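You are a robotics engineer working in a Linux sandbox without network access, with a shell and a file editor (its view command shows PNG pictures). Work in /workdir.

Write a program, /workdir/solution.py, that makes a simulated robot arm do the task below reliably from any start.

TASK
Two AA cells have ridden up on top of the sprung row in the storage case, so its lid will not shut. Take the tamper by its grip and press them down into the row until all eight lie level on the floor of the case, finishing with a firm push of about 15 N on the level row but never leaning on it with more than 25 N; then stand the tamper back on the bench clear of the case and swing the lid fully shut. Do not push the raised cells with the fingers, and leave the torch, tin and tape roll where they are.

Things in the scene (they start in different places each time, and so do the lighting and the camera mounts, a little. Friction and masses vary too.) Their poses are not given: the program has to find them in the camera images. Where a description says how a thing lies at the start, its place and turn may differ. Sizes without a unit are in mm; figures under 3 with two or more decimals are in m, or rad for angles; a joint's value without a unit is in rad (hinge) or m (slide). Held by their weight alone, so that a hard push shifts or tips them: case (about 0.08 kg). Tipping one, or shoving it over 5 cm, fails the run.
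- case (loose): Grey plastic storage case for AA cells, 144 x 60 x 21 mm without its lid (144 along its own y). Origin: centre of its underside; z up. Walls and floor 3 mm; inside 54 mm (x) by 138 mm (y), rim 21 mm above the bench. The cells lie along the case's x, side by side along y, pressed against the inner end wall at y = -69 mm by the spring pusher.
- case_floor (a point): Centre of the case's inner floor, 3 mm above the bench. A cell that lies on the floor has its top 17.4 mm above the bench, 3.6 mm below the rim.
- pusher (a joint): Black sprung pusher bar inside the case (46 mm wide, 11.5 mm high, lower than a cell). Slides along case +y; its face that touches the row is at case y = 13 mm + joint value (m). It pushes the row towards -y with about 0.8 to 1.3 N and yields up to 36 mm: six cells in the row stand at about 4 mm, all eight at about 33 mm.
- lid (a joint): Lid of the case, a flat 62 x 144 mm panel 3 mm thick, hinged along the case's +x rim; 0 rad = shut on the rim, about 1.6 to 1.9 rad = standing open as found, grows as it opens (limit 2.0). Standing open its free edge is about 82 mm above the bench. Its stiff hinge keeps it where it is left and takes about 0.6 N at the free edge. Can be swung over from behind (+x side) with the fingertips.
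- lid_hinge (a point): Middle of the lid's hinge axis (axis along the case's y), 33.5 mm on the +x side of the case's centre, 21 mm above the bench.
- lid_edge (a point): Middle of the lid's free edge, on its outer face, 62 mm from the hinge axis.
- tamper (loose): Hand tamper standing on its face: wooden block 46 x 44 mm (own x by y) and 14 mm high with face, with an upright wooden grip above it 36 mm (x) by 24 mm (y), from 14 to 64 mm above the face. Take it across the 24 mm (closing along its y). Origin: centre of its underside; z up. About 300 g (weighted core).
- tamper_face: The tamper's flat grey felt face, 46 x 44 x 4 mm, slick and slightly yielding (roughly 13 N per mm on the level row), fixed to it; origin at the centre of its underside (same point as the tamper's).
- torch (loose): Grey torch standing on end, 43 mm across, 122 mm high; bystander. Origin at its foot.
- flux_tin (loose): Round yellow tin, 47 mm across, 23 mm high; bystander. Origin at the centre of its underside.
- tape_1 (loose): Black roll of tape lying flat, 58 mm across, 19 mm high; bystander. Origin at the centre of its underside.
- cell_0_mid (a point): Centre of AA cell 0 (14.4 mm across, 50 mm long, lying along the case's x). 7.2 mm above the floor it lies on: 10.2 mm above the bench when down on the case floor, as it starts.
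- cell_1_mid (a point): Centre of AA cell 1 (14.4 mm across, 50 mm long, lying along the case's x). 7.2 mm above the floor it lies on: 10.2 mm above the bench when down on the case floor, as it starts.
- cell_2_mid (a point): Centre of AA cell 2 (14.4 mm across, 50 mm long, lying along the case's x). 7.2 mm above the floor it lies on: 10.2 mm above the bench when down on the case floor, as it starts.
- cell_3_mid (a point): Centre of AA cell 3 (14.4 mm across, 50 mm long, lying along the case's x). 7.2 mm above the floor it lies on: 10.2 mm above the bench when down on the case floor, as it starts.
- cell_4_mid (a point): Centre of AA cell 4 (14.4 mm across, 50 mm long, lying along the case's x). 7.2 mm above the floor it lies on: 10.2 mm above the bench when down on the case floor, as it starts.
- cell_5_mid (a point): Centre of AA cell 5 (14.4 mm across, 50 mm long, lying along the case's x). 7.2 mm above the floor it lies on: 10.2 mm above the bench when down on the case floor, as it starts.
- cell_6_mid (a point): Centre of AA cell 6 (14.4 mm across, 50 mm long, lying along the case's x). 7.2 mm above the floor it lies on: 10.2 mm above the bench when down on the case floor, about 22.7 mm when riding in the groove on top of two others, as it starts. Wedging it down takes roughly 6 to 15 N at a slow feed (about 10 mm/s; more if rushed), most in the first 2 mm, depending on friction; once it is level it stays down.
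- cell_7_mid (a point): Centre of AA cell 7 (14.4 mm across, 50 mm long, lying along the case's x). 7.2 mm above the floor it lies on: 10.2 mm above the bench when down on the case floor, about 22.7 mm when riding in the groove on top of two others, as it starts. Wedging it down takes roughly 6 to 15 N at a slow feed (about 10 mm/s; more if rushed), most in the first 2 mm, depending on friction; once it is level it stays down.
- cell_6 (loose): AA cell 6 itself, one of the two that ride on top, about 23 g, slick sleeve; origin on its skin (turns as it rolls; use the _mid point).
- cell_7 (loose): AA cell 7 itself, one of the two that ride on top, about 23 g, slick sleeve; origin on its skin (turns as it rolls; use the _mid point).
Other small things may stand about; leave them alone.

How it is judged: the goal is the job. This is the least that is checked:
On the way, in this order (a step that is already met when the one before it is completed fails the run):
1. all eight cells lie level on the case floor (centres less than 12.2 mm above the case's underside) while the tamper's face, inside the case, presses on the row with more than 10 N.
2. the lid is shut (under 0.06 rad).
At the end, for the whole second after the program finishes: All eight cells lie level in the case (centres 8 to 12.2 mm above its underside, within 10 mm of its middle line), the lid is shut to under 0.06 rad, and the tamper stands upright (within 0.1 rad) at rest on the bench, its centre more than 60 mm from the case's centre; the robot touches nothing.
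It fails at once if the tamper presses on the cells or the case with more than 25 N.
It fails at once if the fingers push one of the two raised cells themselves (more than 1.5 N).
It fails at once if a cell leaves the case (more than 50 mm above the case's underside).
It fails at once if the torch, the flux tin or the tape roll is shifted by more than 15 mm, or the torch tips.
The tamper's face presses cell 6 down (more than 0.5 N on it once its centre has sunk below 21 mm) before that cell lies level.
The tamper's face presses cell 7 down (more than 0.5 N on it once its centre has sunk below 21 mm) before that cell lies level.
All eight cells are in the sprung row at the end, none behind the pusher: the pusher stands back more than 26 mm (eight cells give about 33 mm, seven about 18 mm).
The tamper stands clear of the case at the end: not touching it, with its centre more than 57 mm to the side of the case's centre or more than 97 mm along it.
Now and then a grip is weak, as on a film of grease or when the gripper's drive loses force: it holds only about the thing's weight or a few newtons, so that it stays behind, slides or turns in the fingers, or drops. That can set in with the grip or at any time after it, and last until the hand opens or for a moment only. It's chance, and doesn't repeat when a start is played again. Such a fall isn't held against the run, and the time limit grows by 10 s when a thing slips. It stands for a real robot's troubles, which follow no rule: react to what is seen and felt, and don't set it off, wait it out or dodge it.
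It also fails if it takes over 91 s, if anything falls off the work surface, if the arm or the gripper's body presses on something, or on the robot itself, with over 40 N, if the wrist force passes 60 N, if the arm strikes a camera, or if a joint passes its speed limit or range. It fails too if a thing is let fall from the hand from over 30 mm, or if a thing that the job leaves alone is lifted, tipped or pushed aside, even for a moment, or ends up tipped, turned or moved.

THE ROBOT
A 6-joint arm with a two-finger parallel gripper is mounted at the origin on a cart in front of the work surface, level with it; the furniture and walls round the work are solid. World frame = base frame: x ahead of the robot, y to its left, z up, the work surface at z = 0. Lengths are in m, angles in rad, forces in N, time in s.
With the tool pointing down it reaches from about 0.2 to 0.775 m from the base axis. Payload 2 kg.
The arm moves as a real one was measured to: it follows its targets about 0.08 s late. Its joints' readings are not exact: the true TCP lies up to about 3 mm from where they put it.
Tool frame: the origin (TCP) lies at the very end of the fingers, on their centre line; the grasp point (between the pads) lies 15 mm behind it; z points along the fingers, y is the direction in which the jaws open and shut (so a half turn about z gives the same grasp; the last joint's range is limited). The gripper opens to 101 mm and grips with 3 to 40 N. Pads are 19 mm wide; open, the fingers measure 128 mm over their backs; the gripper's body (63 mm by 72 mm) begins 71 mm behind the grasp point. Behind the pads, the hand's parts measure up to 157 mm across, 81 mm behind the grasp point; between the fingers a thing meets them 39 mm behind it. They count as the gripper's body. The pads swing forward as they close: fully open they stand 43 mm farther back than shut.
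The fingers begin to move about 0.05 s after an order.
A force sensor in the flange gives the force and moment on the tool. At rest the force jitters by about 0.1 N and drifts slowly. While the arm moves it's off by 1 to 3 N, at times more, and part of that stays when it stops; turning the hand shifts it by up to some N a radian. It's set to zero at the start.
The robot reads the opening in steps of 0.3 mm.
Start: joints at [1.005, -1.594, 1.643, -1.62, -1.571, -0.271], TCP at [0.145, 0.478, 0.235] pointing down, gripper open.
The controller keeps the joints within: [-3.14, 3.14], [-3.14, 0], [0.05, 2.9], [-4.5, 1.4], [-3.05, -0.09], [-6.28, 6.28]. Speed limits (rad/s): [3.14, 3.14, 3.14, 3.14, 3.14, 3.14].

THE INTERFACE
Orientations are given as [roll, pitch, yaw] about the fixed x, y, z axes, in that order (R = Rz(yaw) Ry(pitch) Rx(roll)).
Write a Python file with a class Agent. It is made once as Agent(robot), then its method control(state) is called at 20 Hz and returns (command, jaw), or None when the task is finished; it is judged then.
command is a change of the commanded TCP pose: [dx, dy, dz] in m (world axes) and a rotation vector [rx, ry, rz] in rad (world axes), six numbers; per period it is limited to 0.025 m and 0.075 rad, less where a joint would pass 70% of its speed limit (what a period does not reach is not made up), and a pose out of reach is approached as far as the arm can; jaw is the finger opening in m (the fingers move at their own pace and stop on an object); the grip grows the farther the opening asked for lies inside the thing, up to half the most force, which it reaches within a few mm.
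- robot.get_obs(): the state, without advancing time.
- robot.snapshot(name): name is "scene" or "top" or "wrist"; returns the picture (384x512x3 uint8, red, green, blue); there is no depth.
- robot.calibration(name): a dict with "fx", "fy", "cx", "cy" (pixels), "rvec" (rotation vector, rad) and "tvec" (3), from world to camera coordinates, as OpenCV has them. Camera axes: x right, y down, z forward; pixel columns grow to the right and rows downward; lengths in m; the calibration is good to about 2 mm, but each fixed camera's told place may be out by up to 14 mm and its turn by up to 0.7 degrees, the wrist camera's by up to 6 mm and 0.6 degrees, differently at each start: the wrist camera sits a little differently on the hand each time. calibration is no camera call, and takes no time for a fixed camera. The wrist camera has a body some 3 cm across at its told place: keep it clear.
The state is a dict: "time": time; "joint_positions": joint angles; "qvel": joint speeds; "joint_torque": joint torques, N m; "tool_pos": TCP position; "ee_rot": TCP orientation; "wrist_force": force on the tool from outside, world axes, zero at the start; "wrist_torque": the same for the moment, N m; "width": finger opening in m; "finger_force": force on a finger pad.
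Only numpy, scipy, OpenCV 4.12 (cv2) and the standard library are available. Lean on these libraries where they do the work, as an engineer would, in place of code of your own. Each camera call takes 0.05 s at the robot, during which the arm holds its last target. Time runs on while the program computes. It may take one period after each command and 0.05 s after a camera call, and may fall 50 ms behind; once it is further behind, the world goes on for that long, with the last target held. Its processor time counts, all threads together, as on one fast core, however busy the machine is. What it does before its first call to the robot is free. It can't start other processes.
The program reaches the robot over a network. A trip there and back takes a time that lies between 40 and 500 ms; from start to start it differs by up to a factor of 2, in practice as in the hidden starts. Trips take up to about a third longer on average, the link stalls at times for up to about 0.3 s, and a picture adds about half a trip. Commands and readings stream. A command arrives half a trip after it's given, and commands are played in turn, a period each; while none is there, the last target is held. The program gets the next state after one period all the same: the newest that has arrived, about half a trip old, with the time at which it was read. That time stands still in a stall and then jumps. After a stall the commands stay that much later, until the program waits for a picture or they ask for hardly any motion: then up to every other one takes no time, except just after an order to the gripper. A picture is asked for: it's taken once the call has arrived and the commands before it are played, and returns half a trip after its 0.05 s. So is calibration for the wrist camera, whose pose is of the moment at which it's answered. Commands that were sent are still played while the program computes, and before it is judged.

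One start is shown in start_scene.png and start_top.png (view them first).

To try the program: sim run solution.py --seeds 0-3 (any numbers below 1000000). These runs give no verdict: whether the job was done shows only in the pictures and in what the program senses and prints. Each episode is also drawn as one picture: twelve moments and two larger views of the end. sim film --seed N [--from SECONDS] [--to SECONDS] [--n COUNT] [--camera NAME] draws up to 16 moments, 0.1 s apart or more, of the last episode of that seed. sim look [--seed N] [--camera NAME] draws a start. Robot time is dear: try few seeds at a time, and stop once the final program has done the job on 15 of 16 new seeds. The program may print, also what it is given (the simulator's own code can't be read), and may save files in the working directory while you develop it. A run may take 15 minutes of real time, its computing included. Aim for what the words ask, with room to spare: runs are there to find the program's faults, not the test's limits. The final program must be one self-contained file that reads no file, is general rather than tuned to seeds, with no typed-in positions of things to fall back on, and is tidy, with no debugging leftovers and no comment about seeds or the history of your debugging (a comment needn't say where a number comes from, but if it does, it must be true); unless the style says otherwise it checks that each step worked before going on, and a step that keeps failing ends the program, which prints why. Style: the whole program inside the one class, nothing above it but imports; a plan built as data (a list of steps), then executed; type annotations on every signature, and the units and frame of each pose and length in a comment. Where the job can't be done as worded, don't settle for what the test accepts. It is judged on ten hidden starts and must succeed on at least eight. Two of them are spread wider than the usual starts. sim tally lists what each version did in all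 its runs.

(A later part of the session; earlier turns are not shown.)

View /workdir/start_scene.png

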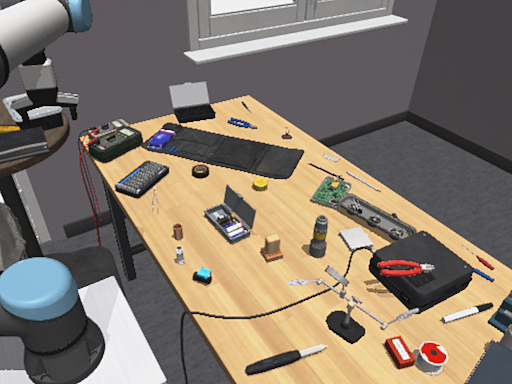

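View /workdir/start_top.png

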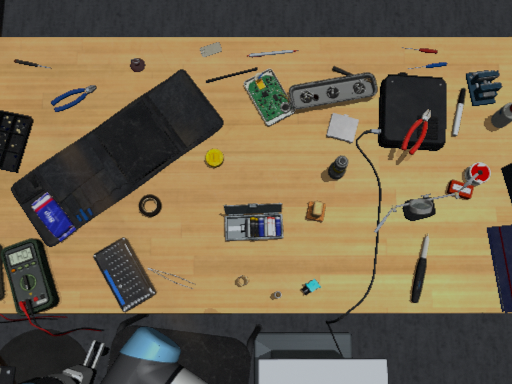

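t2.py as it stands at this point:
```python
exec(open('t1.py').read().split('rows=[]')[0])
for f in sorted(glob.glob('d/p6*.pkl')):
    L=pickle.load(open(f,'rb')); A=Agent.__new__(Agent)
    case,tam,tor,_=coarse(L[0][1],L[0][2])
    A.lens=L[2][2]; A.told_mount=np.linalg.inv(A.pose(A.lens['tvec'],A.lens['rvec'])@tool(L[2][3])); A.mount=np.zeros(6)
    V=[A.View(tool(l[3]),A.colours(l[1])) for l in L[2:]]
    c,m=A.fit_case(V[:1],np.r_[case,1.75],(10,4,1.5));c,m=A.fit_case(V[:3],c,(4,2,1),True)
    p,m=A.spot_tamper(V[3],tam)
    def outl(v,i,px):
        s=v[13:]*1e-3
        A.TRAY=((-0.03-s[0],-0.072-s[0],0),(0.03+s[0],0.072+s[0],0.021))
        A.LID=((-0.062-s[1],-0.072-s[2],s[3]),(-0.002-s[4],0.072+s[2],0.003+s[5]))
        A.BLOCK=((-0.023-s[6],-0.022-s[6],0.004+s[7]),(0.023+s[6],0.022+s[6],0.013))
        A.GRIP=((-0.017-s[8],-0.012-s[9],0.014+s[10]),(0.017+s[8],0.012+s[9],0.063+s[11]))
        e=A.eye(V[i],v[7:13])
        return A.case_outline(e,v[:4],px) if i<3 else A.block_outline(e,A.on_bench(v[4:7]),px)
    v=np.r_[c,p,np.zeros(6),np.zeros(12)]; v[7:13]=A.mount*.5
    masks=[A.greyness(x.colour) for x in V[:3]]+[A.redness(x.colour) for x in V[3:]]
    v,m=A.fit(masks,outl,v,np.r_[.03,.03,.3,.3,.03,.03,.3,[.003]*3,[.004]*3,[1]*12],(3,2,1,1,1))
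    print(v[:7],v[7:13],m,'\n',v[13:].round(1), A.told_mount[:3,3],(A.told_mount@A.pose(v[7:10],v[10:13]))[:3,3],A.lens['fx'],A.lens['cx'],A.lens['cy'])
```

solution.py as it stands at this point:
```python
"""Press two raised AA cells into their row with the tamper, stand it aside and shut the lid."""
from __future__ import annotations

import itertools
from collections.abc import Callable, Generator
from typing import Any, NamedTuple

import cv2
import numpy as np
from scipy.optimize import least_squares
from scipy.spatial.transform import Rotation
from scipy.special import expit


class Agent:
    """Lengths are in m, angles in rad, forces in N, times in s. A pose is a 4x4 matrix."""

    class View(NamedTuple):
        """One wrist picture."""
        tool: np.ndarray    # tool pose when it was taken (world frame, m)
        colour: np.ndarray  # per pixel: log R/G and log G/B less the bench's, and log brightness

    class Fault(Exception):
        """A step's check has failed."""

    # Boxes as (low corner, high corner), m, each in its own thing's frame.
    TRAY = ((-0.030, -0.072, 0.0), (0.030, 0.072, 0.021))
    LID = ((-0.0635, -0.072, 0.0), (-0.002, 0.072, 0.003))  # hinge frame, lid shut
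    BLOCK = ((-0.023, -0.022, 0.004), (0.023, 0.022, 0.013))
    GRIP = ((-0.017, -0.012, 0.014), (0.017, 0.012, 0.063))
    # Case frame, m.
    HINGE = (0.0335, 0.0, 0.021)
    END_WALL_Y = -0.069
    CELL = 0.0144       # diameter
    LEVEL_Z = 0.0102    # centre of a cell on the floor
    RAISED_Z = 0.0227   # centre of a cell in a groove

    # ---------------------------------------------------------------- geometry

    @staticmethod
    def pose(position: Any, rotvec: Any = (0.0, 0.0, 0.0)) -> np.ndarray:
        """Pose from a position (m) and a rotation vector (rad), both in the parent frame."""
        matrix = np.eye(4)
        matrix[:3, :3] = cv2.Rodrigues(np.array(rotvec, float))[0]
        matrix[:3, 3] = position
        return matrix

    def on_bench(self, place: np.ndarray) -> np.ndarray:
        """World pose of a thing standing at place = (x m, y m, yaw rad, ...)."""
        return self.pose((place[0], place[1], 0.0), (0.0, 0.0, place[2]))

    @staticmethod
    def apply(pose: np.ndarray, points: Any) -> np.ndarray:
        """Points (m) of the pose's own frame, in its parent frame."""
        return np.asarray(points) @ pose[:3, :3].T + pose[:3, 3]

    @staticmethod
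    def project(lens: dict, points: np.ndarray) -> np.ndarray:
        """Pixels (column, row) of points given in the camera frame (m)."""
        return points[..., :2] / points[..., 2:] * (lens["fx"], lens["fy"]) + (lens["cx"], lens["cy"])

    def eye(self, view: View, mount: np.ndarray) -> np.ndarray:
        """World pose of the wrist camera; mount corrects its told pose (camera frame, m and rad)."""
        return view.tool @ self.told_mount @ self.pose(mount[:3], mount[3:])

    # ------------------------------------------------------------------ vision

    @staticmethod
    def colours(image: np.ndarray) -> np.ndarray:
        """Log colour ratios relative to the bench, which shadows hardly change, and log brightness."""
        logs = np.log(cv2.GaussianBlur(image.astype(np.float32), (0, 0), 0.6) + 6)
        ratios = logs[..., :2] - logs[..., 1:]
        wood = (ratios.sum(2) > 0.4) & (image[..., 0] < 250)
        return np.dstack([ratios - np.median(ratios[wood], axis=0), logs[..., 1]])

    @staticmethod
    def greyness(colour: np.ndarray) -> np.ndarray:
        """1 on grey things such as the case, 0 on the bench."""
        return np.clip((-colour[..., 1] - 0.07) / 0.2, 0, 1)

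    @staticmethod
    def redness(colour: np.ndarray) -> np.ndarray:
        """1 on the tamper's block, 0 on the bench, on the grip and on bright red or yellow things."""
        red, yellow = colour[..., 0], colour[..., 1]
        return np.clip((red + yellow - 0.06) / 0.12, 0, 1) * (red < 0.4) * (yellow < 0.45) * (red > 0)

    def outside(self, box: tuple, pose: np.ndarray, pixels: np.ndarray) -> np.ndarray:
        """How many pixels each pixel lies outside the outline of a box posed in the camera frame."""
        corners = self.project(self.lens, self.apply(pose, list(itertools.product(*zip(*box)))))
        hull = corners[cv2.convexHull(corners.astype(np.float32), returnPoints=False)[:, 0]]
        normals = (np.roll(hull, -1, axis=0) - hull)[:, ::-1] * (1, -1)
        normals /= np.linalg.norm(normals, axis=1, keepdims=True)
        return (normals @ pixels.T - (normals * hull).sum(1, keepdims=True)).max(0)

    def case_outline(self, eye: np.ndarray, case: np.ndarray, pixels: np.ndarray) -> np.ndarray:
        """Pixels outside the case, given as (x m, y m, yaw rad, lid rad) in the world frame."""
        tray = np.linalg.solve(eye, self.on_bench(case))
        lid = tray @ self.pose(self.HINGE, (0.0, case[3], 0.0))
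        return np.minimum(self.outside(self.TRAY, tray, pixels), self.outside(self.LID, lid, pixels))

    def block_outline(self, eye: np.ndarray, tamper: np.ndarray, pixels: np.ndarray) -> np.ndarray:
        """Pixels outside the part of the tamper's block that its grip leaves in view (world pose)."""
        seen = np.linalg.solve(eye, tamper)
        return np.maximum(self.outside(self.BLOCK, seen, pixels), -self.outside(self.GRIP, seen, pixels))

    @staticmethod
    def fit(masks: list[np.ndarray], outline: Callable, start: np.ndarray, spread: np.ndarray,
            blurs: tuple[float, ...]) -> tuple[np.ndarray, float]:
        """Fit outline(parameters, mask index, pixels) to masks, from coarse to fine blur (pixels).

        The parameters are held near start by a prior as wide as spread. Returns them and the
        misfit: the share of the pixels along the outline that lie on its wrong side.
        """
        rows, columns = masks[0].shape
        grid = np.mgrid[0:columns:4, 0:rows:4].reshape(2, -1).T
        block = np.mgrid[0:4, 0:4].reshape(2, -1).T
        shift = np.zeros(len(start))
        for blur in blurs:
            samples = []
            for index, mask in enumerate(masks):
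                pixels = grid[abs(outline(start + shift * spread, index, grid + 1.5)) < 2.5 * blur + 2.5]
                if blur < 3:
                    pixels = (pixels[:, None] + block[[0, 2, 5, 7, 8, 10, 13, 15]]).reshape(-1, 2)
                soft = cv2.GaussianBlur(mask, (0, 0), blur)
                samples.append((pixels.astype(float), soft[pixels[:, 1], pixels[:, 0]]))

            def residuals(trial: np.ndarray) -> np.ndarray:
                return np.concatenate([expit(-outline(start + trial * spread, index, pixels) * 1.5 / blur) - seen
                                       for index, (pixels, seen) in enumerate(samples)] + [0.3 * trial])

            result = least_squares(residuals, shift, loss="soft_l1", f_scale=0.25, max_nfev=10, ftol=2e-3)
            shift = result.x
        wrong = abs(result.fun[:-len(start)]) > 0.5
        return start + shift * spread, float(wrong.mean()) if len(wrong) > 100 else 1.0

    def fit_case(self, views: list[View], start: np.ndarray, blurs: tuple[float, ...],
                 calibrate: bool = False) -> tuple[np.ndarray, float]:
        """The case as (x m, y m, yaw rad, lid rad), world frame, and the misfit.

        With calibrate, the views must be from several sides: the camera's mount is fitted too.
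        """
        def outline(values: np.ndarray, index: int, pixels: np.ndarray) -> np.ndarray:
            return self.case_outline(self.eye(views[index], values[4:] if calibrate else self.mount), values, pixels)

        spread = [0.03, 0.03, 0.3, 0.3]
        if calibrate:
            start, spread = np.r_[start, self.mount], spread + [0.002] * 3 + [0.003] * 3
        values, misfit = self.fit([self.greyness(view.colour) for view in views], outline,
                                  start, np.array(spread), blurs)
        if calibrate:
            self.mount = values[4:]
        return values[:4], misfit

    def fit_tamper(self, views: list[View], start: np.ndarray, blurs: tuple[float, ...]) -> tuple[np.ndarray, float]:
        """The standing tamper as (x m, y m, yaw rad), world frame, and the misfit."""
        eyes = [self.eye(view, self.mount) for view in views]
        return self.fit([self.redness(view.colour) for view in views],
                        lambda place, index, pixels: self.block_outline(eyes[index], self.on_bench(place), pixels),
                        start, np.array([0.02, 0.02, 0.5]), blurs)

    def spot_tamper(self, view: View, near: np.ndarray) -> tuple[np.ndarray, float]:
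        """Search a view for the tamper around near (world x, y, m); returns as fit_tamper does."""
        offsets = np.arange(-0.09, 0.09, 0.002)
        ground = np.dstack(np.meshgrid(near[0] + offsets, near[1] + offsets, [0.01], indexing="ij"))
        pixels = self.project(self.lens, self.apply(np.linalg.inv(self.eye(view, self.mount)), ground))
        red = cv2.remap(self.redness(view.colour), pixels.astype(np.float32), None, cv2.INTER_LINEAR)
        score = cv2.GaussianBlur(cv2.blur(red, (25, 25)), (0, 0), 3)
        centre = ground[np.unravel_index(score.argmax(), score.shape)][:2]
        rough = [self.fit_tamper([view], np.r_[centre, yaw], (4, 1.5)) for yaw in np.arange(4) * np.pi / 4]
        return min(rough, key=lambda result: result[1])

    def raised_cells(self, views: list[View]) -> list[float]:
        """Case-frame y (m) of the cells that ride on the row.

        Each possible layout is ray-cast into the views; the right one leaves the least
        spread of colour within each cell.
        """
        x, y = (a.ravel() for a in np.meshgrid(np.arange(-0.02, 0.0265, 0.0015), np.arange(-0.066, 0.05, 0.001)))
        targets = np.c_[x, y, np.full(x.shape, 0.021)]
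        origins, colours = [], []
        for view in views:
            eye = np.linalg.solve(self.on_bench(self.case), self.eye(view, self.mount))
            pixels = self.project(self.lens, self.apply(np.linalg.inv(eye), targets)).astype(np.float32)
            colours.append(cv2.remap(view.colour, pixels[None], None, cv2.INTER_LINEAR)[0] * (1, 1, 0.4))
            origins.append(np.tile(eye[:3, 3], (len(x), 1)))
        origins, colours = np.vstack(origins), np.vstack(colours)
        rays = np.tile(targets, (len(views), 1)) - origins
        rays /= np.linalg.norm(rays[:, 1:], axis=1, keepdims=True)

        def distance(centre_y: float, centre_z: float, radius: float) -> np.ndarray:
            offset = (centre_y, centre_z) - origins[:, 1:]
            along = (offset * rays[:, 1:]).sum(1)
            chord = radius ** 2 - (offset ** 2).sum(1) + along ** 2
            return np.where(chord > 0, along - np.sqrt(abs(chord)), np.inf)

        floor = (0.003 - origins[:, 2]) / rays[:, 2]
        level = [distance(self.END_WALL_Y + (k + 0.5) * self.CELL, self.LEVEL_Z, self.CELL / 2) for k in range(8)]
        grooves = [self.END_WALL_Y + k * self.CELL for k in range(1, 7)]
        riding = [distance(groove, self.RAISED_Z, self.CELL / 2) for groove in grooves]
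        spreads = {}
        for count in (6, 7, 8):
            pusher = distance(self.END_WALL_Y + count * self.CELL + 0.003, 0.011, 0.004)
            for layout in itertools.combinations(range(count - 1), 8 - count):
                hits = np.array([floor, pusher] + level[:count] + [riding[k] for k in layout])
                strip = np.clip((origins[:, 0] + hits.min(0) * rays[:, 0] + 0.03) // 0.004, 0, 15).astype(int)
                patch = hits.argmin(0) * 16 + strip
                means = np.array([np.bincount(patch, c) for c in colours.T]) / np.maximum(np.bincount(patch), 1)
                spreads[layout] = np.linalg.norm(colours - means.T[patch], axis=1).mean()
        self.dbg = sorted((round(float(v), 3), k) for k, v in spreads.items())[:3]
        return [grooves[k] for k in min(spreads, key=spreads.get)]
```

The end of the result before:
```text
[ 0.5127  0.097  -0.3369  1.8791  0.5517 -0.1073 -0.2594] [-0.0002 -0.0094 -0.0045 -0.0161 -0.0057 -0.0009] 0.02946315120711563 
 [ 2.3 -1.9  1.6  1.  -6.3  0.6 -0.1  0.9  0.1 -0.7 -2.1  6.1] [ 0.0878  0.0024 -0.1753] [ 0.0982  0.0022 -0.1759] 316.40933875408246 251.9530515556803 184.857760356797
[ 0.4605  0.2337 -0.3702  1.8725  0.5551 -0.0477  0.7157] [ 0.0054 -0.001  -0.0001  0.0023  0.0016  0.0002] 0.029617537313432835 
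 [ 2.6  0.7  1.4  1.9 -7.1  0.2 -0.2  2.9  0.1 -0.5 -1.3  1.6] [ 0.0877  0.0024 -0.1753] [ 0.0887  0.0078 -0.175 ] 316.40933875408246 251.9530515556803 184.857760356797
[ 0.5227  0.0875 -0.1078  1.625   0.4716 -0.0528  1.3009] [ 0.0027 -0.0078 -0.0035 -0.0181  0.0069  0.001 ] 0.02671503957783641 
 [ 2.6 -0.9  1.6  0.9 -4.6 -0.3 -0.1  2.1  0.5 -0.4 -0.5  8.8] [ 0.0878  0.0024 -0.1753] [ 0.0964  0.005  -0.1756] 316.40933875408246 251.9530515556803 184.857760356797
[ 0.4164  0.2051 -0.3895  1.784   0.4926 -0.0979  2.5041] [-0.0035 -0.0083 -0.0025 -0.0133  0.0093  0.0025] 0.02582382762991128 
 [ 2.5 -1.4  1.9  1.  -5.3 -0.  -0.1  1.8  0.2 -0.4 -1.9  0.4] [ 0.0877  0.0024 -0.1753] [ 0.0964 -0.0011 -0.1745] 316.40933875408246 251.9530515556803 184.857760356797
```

```bash
cd /workdir; cat > t2.py <<'E'
exec(open('t1.py').read().split('rows=[]')[0])
As=[];Vs=[];v0=[];masks=[];Ls=[]
for f in sorted(glob.glob('d/p6*.pkl')):
    L=pickle.load(open(f,'rb')); A=Agent.__new__(Agent)
    case,tam,tor,_=coarse(L[0][1],L[0][2])
    A.lens=L[2][2]; A.told_mount=np.linalg.inv(A.pose(A.lens['tvec'],A.lens['rvec'])@tool(L[2][3])); A.mount=np.zeros(6)
    V=[A.View(tool(l[3]),A.colours(l[1])) for l in L[2:]]
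    c,m=A.fit_case(V[:1],np.r_[case,1.75],(10,4,1.5));c,m=A.fit_case(V[:3],c,(4,2,1),True)
    p,m=A.spot_tamper(V[3],tam)
    As.append(A);Vs.append(V);v0.append(np.r_[c,p,A.mount*[.7,.5,0,0,0,0]]);Ls.append(L)
    masks+=[cv2.morphologyEx(A.greyness(x.colour),cv2.MORPH_CLOSE,np.ones((9,9))) for x in V[:3]]+[A.redness(x.colour) for x in V[3:]]
def outl(w,j,px):
    k,i=divmod(j,5); A=As[k]; v=w[13*k:]; s=w[52:]*1e-3
    A.TRAY=((-0.03-s[0],-0.072-s[12],0),(0.03+s[13],0.072+s[12],0.021+s[14]))
    A.LID=((-0.062-s[1],-0.072-s[2],s[3]-.002),(0.004-s[4],0.072+s[2],0.003+s[5]))
    A.BLOCK=((-0.023-s[6],-0.022-s[6],0.004+s[7]),(0.023+s[6],0.022+s[6],0.013))
    A.GRIP=((-0.017-s[8],-0.012-s[9],0.014+s[10]),(0.017+s[8],0.012+s[9],0.063+s[11]))
    e=A.eye(Vs[k][i],v[7:13])
    return A.case_outline(e,v[:4],px) if i<3 else A.block_outline(e,A.on_bench(v[4:7]),px)
w,m=A.fit(masks,outl,np.r_[np.ravel(v0),np.zeros(15)],np.r_[np.tile(np.r_[.03,.03,.3,.3,.03,.03,.3,[.001]*3,[.001]*3],4),[.5]*15],(3,2,1,1,1))
print(w[:52].reshape(4,13),m,dict(enumerate(w[52:].round(1).tolist())))
cv2.imwrite('m.png',np.vstack([np.hstack([ov(im,lambda g:outl(w,5*k+i,g))[120:780,420:1080] for i in range(3) for im in [Ls[k][2+i][1] if k!=1 else np.dstack([masks[5*k+i]*255]*3).astype(np.uint8)]]) for k in (0,1,2)]))
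E
OMP_NUM_THREADS=1 python3 t2.py
```

View /workdir/m.png

```text
[[ 0.5131  0.0968 -0.3373  1.8859  0.5516 -0.1073 -0.259  -0.0002 -0.0076 -0.0028 -0.0058 -0.0057 -0.0003]
 [ 0.461   0.2334 -0.3707  1.8948  0.5553 -0.0479  0.7195  0.0055 -0.0032  0.0021  0.0004  0.0017  0.0003]
 [ 0.5233  0.0874 -0.1073  1.6066  0.4716 -0.0529  1.3014  0.0029 -0.007  -0.0013 -0.0105  0.0062  0.0003]
 [ 0.4169  0.2048 -0.3873  1.7777  0.4925 -0.0982  2.506  -0.0036 -0.0064 -0.0002 -0.0024  0.01    0.0005]] 0.015497737556561086 {0: 3.7, 1: -4.1, 2: 2.0, 3: 3.7, 4: -17.3, 5: 0.5, 6: -0.3, 7: -4.2, 8: 0.3, 9: -0.5, 10: -6.1, 11: 2.4, 12: 3.5, 13: 5.0, 14: -5.9}
```

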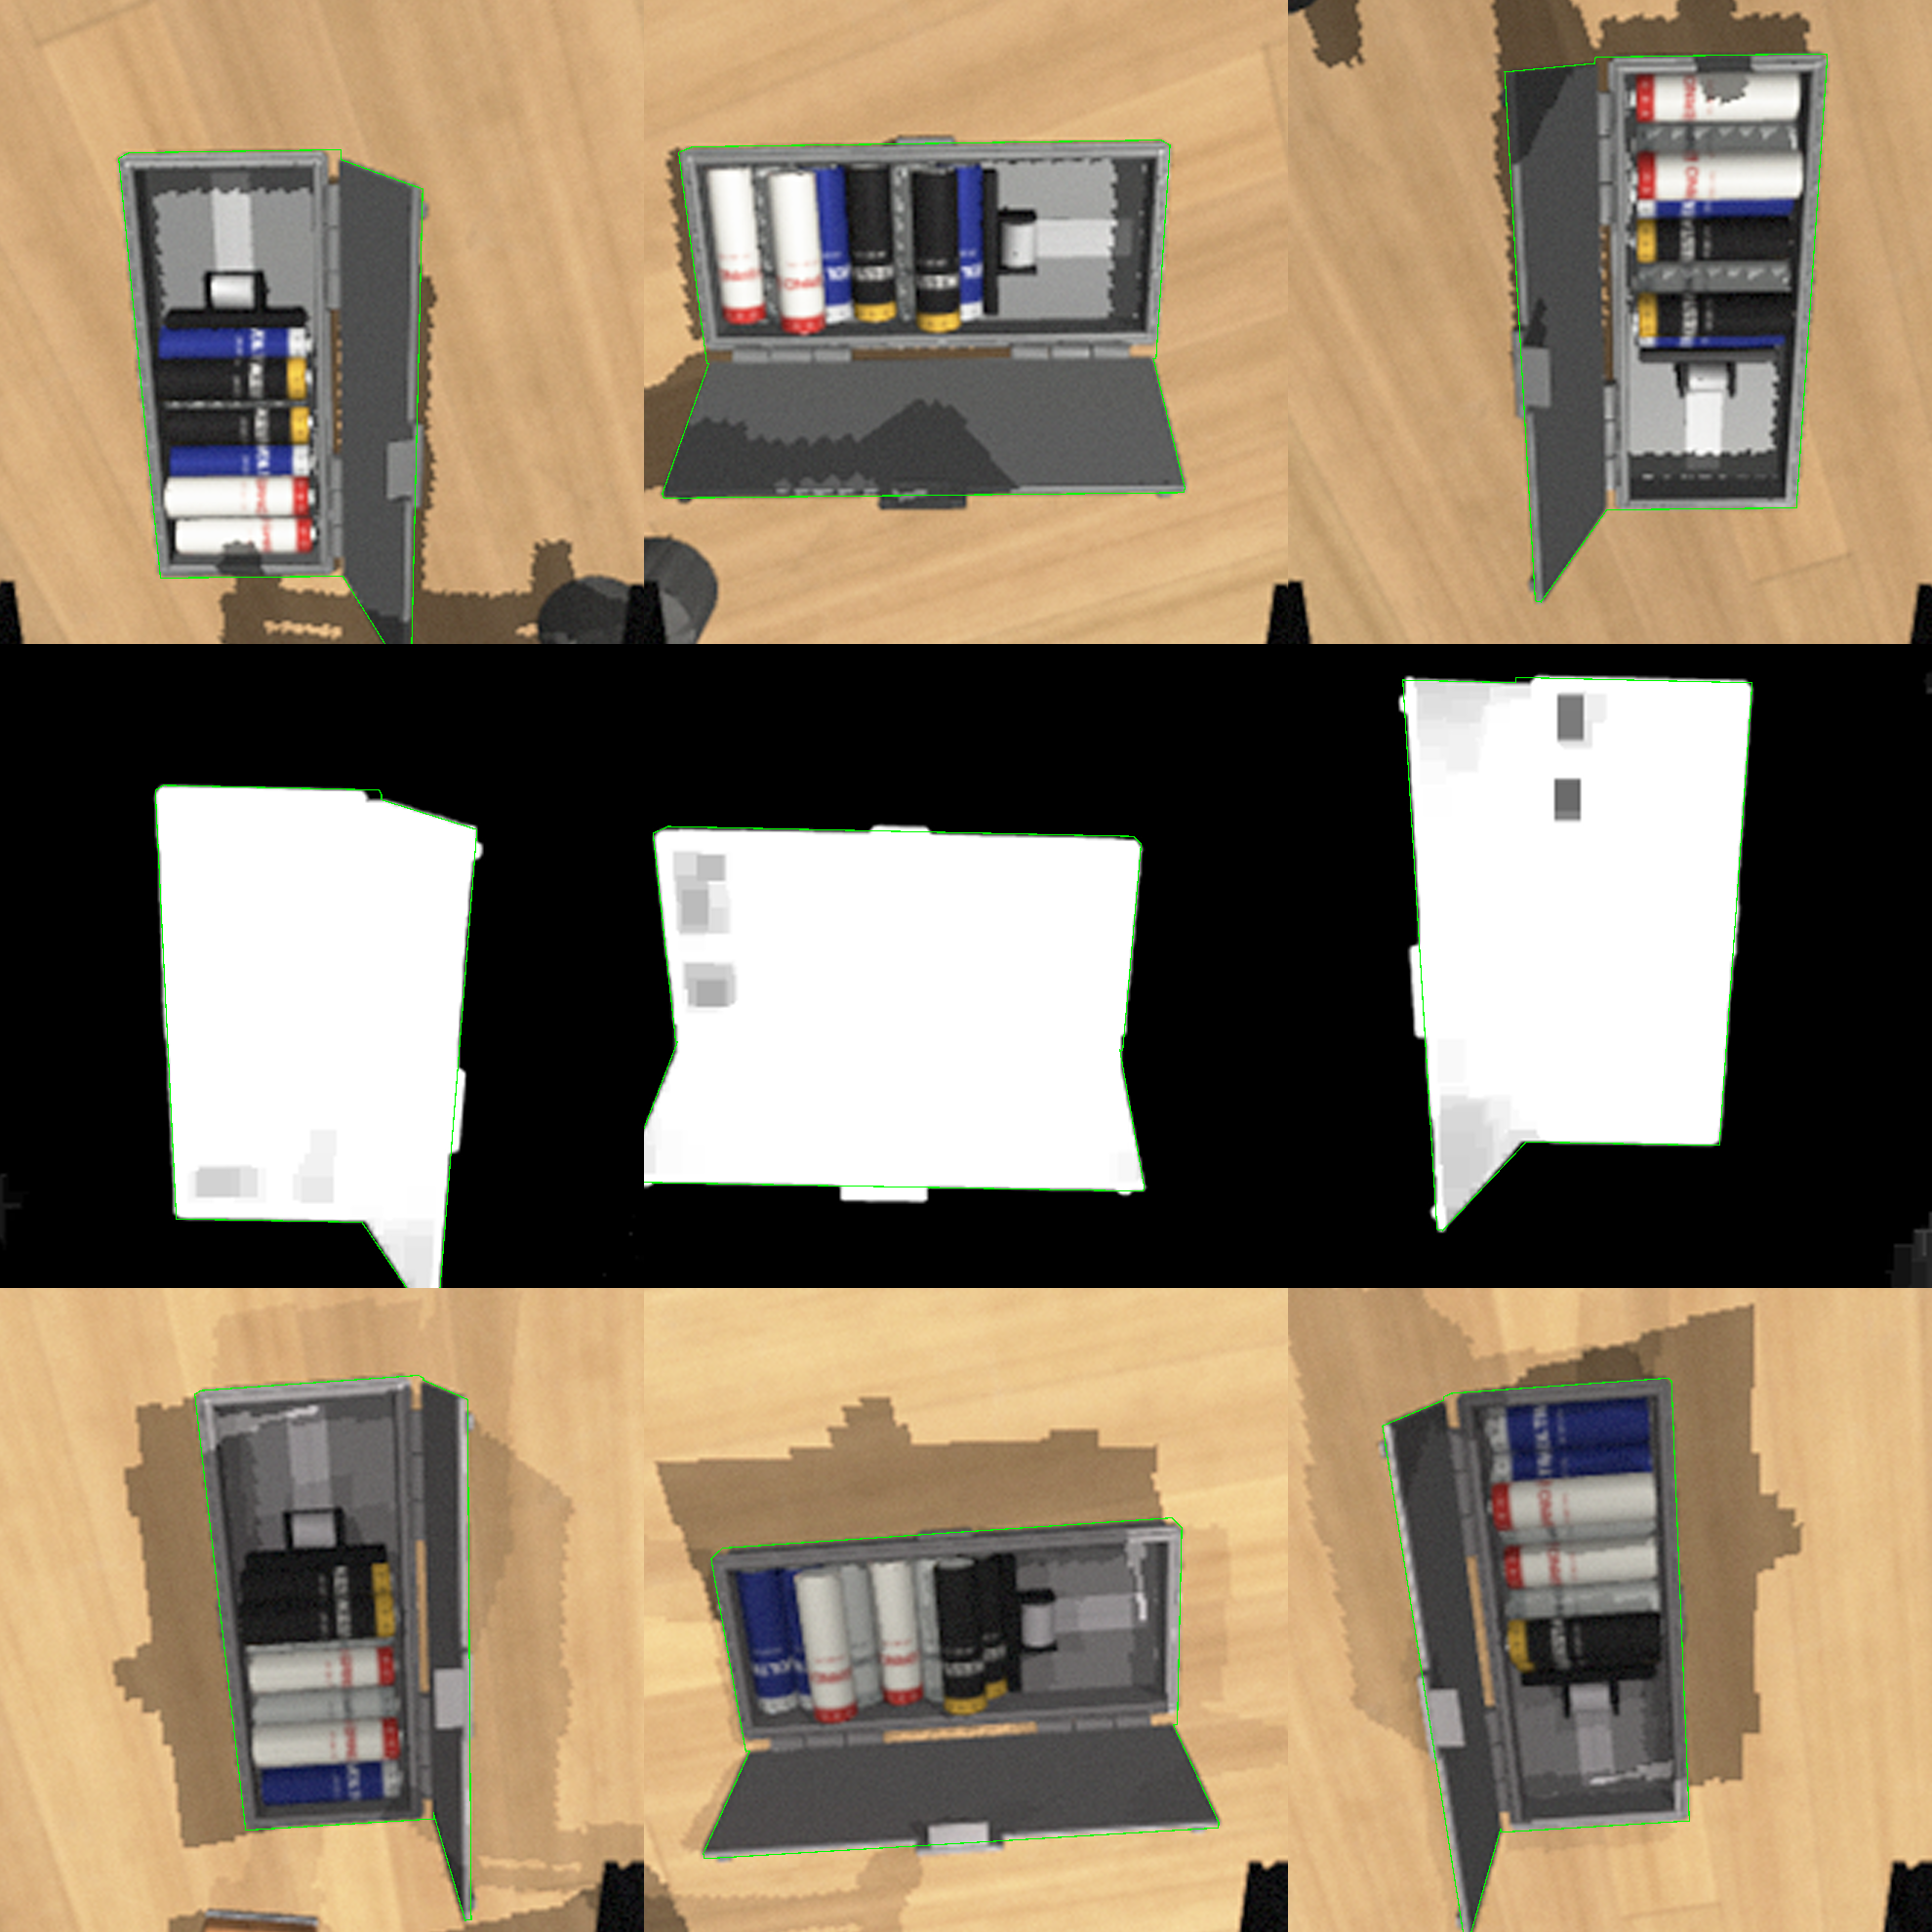

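```bash
cd /workdir; python3 - <<'E'
s=open('solution.py').read()
a=s.index("    # Boxes as"); b=s.index("    # ---------------------------------------------------------------- geometry")
s=s[:a]+'''    Motion = Generator[tuple[np.ndarray, float], None, Any]  # yields (command, jaw) each period

    PERIOD = 0.05
    REACH = 0.775  # from the base axis, m

    # Outlines as the wrist camera sees them: boxes (low corner, high corner), m, own frames.
    TRAY = ((-0.0333, -0.0753, 0.0), (0.036, 0.0753, 0.016))
    LID = ((-0.0585, -0.074, 0.0015), (0.005, 0.074, 0.0035))  # hinge frame, lid shut
    BLOCK = ((-0.0228, -0.0218, 0.0055), (0.0228, 0.0218, 0.013))
    GRIP = ((-0.0172, -0.0116, 0.013), (0.0172, 0.0116, 0.064))

    # Case frame, m.
    HINGE = (0.0335, 0.0, 0.021)
    END_WALL_Y = -0.069
    CELL = 0.0144        # diameter
    LEVEL_Z = 0.0102     # centre of a cell on the floor
    RAISED_Z = 0.0227    # centre of a cell in a groove

    # Heights above the bench, m.
    LOOK_Z = 0.14        # TCP for pictures and empty travel, above the torch
    CARRY_Z = 0.038      # tamper's face, just above the raised cells
    SHOULDER_Z = 0.014   # top of the standing tamper's block

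    # Finger openings, m.
    JAW_WIDE = 0.101
    JAW_AROUND = 0.038
    JAW_GRIP = 0.012

    STIFFNESS = 13000.0  # felt face on the level row, N/m

    def __init__(self, robot: Any) -> None:
        cv2.setNumThreads(1)
        self.robot = robot
        self.state = robot.get_obs()
        self.position = np.array(self.state["tool_pos"], float)  # commanded TCP, world frame, m
        self.yaw = float(self.state["ee_rot"][2])                # commanded tool yaw, world frame, rad
        self.jaw = self.JAW_WIDE
        self.lens = robot.calibration("wrist")
        # Told pose of the wrist camera in the tool frame, and its correction (camera frame, m and rad).
        self.told_mount = np.linalg.inv(self.pose(self.lens["tvec"], self.lens["rvec"]) @ self.tool())
        self.mount = np.zeros(6)
        self.program = self.execute()

    def control(self, state: dict) -> tuple[np.ndarray, float] | None:
        self.state = state
        return next(self.program, None)

    def execute(self) -> Motion:
        self.survey()
        yield from self.find_case()
        yield from self.find_tamper()
        yield from self.grasp()
        yield from self.carry_in()
        yield from self.press()
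        yield from self.stand()
        yield from self.check_row()
        yield from self.shut_lid()
        yield from self.check_lid()

    def find_case(self) -> Motion:
        rough = self.case.copy()
        yield from self.glide((*rough[:2], self.LOOK_Z), rough[2] + np.pi - 1.4, 0.35)
        views = [self.look()]
        self.case, _ = min((self.fit_case(views, rough + (0, 0, turn, 0), (10, 4, 1.5)) for turn in (0, np.pi)),
                           key=lambda result: result[1])
        for turn in (0.0, 1.4):
            yield from self.glide((*self.case[:2], self.LOOK_Z), self.case[2] + np.pi + turn)
            views.append(self.look())
        self.case, misfit = self.fit_case(views, self.case, (4, 2, 1), calibrate=True)
        self.raised = self.raised_cells(views)
        print('case', self.case, misfit, self.mount, self.raised, self.dbg)

    def find_tamper(self) -> Motion:
        yield from self.glide((*self.tamper[:2], self.LOOK_Z), self.yaw)
        views = [self.look()]
        self.tamper, misfit = self.spot_tamper(views[0], self.tamper)
        print('tamper', self.tamper, misfit)
        facing = self.case[2] + np.pi
        self.tamper[2] = facing + (self.tamper[2] - facing + np.pi / 2) % np.pi - np.pi / 2
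        self.jaw = self.JAW_AROUND
        yield from self.glide((*self.tamper[:2], 0.125), self.tamper[2])
        views.append(self.look())
        print('tamper', self.fit_tamper(views[1:], self.tamper, (2, 1)))
        self.tamper, misfit = self.fit_tamper(views, self.tamper, (2, 1))
        print('tamper', self.tamper, misfit)

    def grasp(self) -> Motion:
        yield from self.glide((*self.tamper[:2], 0.024), self.tamper[2], 0.12)
        self.look()
        yield from self.set_jaw(0.028)
        yield from self.push(0.004, 5.0, 0.008)
        print('shoulder', self.position[2])
        yield from self.glide(self.position + (0, 0, 0.002), self.yaw)
        yield from self.set_jaw(self.JAW_GRIP)
        self.face = self.position[2]
        self.look()

    def carry_in(self) -> Motion:
        yield from self.glide((*self.position[:2], self.face + self.CARRY_Z), self.yaw, 0.08)
        self.look()
        case = self.on_bench(self.case)
        yield from self.glide(self.apply(case, (-0.005, -0.11, self.face + self.CARRY_Z)), self.case[2] + np.pi, 0.12)
        self.look()

    def press(self) -> Motion:
        case = self.on_bench(self.case)
        for y in self.raised[::-1]:
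            yield from self.glide(self.apply(case, (0, y + 0.0036, self.face + self.CARRY_Z)), self.yaw, 0.08)
            self.look()
            yield from self.glide((*self.position[:2], self.face + 0.033), self.yaw, 0.05)
            yield from self.push(self.face + 0.014, 15.0, 0.008)
            self.look()
            yield from self.glide((*self.position[:2], self.face + self.CARRY_Z), self.yaw, 0.05)
        self.look()

    def stand(self) -> Motion:
        case = self.on_bench(self.case)
        yield from self.glide(self.apply(case, (-0.005, -0.11, self.face + self.CARRY_Z)), self.yaw, 0.12)
        yield from self.glide((*self.tamper[:2], self.position[2]), self.tamper[2], 0.12)
        yield from self.glide((*self.position[:2], self.face + 0.004), self.yaw, 0.08)
        yield from self.push(self.face - 0.004, 5.0, 0.008)
        yield from self.set_jaw(self.JAW_AROUND)
        yield from self.glide((*self.position[:2], self.LOOK_Z), self.yaw)
        self.look()

    def check_row(self) -> Motion:
        self.jaw = self.JAW_WIDE
        yield from self.glide((*self.case[:2], self.LOOK_Z), self.case[2] + np.pi)
        views = [self.look()]
        self.case, misfit = self.fit_case(views, self.case, (4, 2, 1))
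        print('case', self.case, misfit, self.raised_cells(views), self.dbg)

    def shut_lid(self) -> Motion:
        case = self.on_bench(self.case)
        radius, lead = 0.05, 0.0095
        behind = self.HINGE[0] - 0.062 * np.cos(self.case[3]) + 0.003 + lead + 0.01
        self.jaw = 0.0
        yield from self.glide(self.apply(case, (behind, 0, self.LOOK_Z - 0.02)), self.yaw)
        yield from self.glide(self.apply(case, (behind, 0, self.HINGE[2] + radius)), self.yaw, 0.12)
        for angle in np.linspace(np.pi / 2, 0.15, 6):
            yield from self.glide(self.apply(case, self.HINGE + np.array([lead - radius * np.cos(angle) + 0.003 * np.sin(angle), 0, radius * np.sin(angle) + 0.003 * np.cos(angle)])), self.yaw, 0.04)
        yield from self.push(0.016, 5.0, 0.008)
        print('lid z', self.position[2])

    def check_lid(self) -> Motion:
        yield from self.glide((*self.position[:2], 0.06), self.yaw)
        self.jaw = self.JAW_WIDE
        yield from self.glide((*self.case[:2], self.LOOK_Z), self.yaw)
        views = [self.look()]
        print(self.fit_case(views, np.r_[self.case[:3], 0.1], (4, 2, 1)))

    # ------------------------------------------------------------------ motion

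    def step(self, position: np.ndarray, yaw: float) -> tuple[np.ndarray, float]:
        """One period's command, to a TCP position (world frame, m) and tool yaw (rad)."""
        command = np.r_[position - self.position, 0.0, 0.0, yaw - self.yaw]
        self.position, self.yaw = np.array(position, float), yaw
        return command, self.jaw

    def wait(self, periods: int) -> Motion:
        for _ in range(periods):
            yield self.step(self.position, self.yaw)

    def settle(self) -> Motion:
        """Hold until the readings show the arm at rest on its target."""
        for _ in range(30):
            yield from self.wait(1)
            if (np.linalg.norm(self.state["tool_pos"] - self.position) < 0.0004
                    and np.abs(self.state["qvel"]).max() < 0.012):
                return

    def glide(self, position: Any, yaw: float, speed: float = 0.2) -> Motion:
        """Straight, smooth move to a TCP position (world frame, m) and tool yaw (rad); speed in m/s."""
        start, start_yaw = self.position, self.yaw
        travel, turn = np.asarray(position) - start, yaw - start_yaw
        distance = np.linalg.norm(travel)
        duration = max(1.5 * distance / speed, 1.5 * abs(turn) / 1.4, np.sqrt(6 * distance / 1.2), 0.1)
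        for share in np.linspace(0, 1, int(duration / self.PERIOD) + 2)[1:]:
            share = share * share * (3 - 2 * share)
            yield self.step(start + share * travel, start_yaw + share * turn)
        yield from self.settle()

    def set_jaw(self, opening: float) -> Motion:
        self.jaw = opening
        yield from self.wait(16)

    def push(self, lowest: float, force: float, speed: float) -> Motion:
        zero = self.state["wrist_force"][2]
        held = 0
        for _ in range(200):
            felt = self.state["wrist_force"][2] - zero
            lead = self.state["tool_pos"][2] - self.position[2]
            feed = np.clip(0.6 * ((force + (4 if felt < force - 3 else 0) - felt) / self.STIFFNESS - lead), -0.0003, speed * self.PERIOD)
            if self.position[2] - feed < lowest:
                return
            yield self.step(self.position - (0, 0, feed), self.yaw)
            held = held + 1 if felt > force - 1.5 else 0
            if held > (12 if force > 10 else 2):
                return

    def tool(self) -> np.ndarray:
        """Pose of the tool as last read (world frame, m)."""
        return self.pose(self.state["tool_pos"], Rotation.from_euler("xyz", self.state["ee_rot"]).as_rotvec())

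    def look(self) -> View:
        """A wrist picture; the arm must be at rest."""
        image = self.robot.snapshot("wrist")
        self.state = self.robot.get_obs()
        return self.View(self.tool(), self.colours(image))

    def survey(self) -> None:
        """Rough places of the case, the tamper and the torch from the top camera (world frame, m, rad)."""
        image, lens = self.robot.snapshot("top"), self.robot.calibration("top")
        to_camera = self.pose(lens["tvec"], lens["rvec"])
        pitch, height = 0.004, 0.015  # of the bench map, m
        ground = np.dstack(np.meshgrid(np.arange(0.15, 0.85, pitch), np.arange(-0.7, 0.7, pitch), [height],
                                       indexing="ij"))
        colour = cv2.remap(self.colours(image), self.project(lens, self.apply(to_camera, ground)).astype(np.float32),
                           None, cv2.INTER_LINEAR, borderValue=(-1, -1, 0))
        red, yellow = colour[..., 0], colour[..., 1]
        in_reach = np.linalg.norm(ground, axis=2) < self.REACH

        def share(mask: np.ndarray, size: int) -> np.ndarray:
            return cv2.blur(mask.astype(np.float32), (size, size))

        def peak(score: np.ndarray) -> np.ndarray:
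            score = cv2.GaussianBlur(score * in_reach, (0, 0), 1.3)
            return ground[np.unravel_index(score.argmax(), score.shape)][:2]

        # The case: a grey oblong with bench all round it, holding blue cells and red or yellow caps.
        grey = cv2.morphologyEx((yellow < -0.2).astype(np.float32), cv2.MORPH_CLOSE, np.ones((3, 3)), iterations=2)
        blue = share((yellow < -0.6) & (red < -0.15), 21) / 0.03
        caps = share((red > -0.06) * cv2.erode(grey, np.ones((5, 5))), 21) / 0.01
        dx, dy = np.mgrid[-28:29, -28:29] * pitch
        yaws = np.radians(np.arange(-90, 90, 10))
        scores = []
        for yaw in yaws:
            x, y = abs(dx * np.cos(yaw) + dy * np.sin(yaw)), abs(dy * np.cos(yaw) - dx * np.sin(yaw))
            body = (x < 0.032) & (y < 0.07)
            ring = (x < 0.072) & (y < 0.094) & ((x > 0.054) | (y > 0.08))
            scores.append(cv2.filter2D(grey, -1, body / body.sum() - 1.5 * ring / ring.sum()))
        centre = peak(np.max(scores, axis=0) + 0.15 * (np.minimum(blue, 1) + np.minimum(caps, 1)))
        near = np.linalg.norm(ground[..., :2] - centre, axis=2)
        self.case = np.r_[centre, yaws[np.array(scores)[:, near < 0.01].mean(1).argmax()], 1.75]

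        # The tamper: a small patch redder than the bench.
        block = (red > 0.03) & (red < 0.3) & (yellow > 0.03) & (yellow < 0.35)
        self.tamper = np.r_[peak(2 * share(block, 13) - 3 * share(block, 27)), 0.0]

        # The torch: a thin yellow band, half way up a dull grey thing.
        band = ((yellow > 0.1) & (red < 0.03)).astype(np.uint8)
        tin = cv2.dilate(cv2.erode(band, np.ones((7, 7))), np.ones((17, 17)))
        dull = (yellow < -0.15) & (yellow > -0.55) & (red > -0.3) & (red < 0)
        seen = peak(np.minimum(share(band * (1 - tin) * (near > 0.08), 9) / 0.08, 1) * share(dull, 11))
        camera = np.linalg.inv(to_camera)[:3, 3]
        self.torch = camera[:2] + (seen - camera[:2]) * (camera[2] - 0.06) / (camera[2] - height)

'''+s[b:]
s=s.replace("return np.clip((-colour[..., 1] - 0.07) / 0.2, 0, 1)","return cv2.morphologyEx(np.clip((-colour[..., 1] - 0.07) / 0.2, 0, 1), cv2.MORPH_CLOSE, np.ones((9, 9)))")
open('solution.py','w').write(s)
E
cat > wrap.txt <<'E'

import pickle
np.set_printoptions(precision=4,suppress=True,linewidth=200)
Base=Agent
class Spy:
    def __init__(s,r,o): s.r=r; s.o=o
    def get_obs(s): return s.r.get_obs()
    def calibration(s,n): return s.r.calibration(n)
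    def snapshot(s,n):
        im=s.r.snapshot(n); s.o.pics.append((n,im,s.r.get_obs(),s.r.calibration(n) if n!='wrist' else None)); return im
class Agent(Base):
    def __init__(s,r):
        s.pics=[]; s.log=[]; super().__init__(Spy(r,s))
    def control(s,st):
        try: out=super().control(st)
        except Exception:
            s.dump(); raise
        s.log.append(np.r_[st['time'],st['tool_pos'],st['wrist_force'],st['width'],st['finger_force'],s.position,s.yaw,s.jaw,st['wrist_torque']])
        if out is None or len(s.log)%300==0: s.dump()
        return out
    def dump(s):
        keep={k:v for k,v in s.__dict__.items() if isinstance(v,(np.ndarray,float,int)) or k in('lens','raised')}
        pickle.dump(dict(pics=s.pics,log=np.array(s.log),keep=keep),open('d/last.pkl','wb'))
E
cat > go.sh <<'E'
#!/bin/bash
cat solution.py wrap.txt $EXTRA > dev.py
for s in "$@"; do sim run dev.py --seeds $s | grep -v '^1 run'; mv d/last.pkl d/r$s.pkl; done
E
chmod +x go.sh; ./go.sh 1
```

```text
seed 1: ran (68.96 s, 0.75 s of it while the program computed)
  peaks (forces smoothed over 0.04 s; joint_speed as a share of its limit): {'wrist_N': 12.07, 'joint_speed': 0.49}
  printed:
    case [0.4538 0.2132 0.3733 1.6929] 0.01487603305785124 [ 0.0037 -0.0052 -0.0029 -0.0007  0.0034 -0.0153] [-0.04020000000000001, 0.002999999999999989] [(0.124, (1, 4)), (0.125, (2, 4)), (0.129, (4,))]
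    tamper [0.5625 0.0784 1.4632] 0.0006944444444444445
    tamper (array([0.5611, 0.0788, 4.593 ]), 0.005681818181818182)
    tamper [0.5618 0.0786 4.5972] 0.01680327868852459
    shoulder 0.012680762233647754
    case [0.454  0.2133 0.3739 1.686 ] 0.020161290322580645 [] [(0.085, ()), (0.098, (1,)), (0.098, (3,))]
    lid z 0.02481530927512473
    (array([ 0.4539,  0.2132,  0.3731, -1.9793]), 0.059608540925266906)
seed 1 drawn, picture: /workdir/pics/film_6_1.png
```

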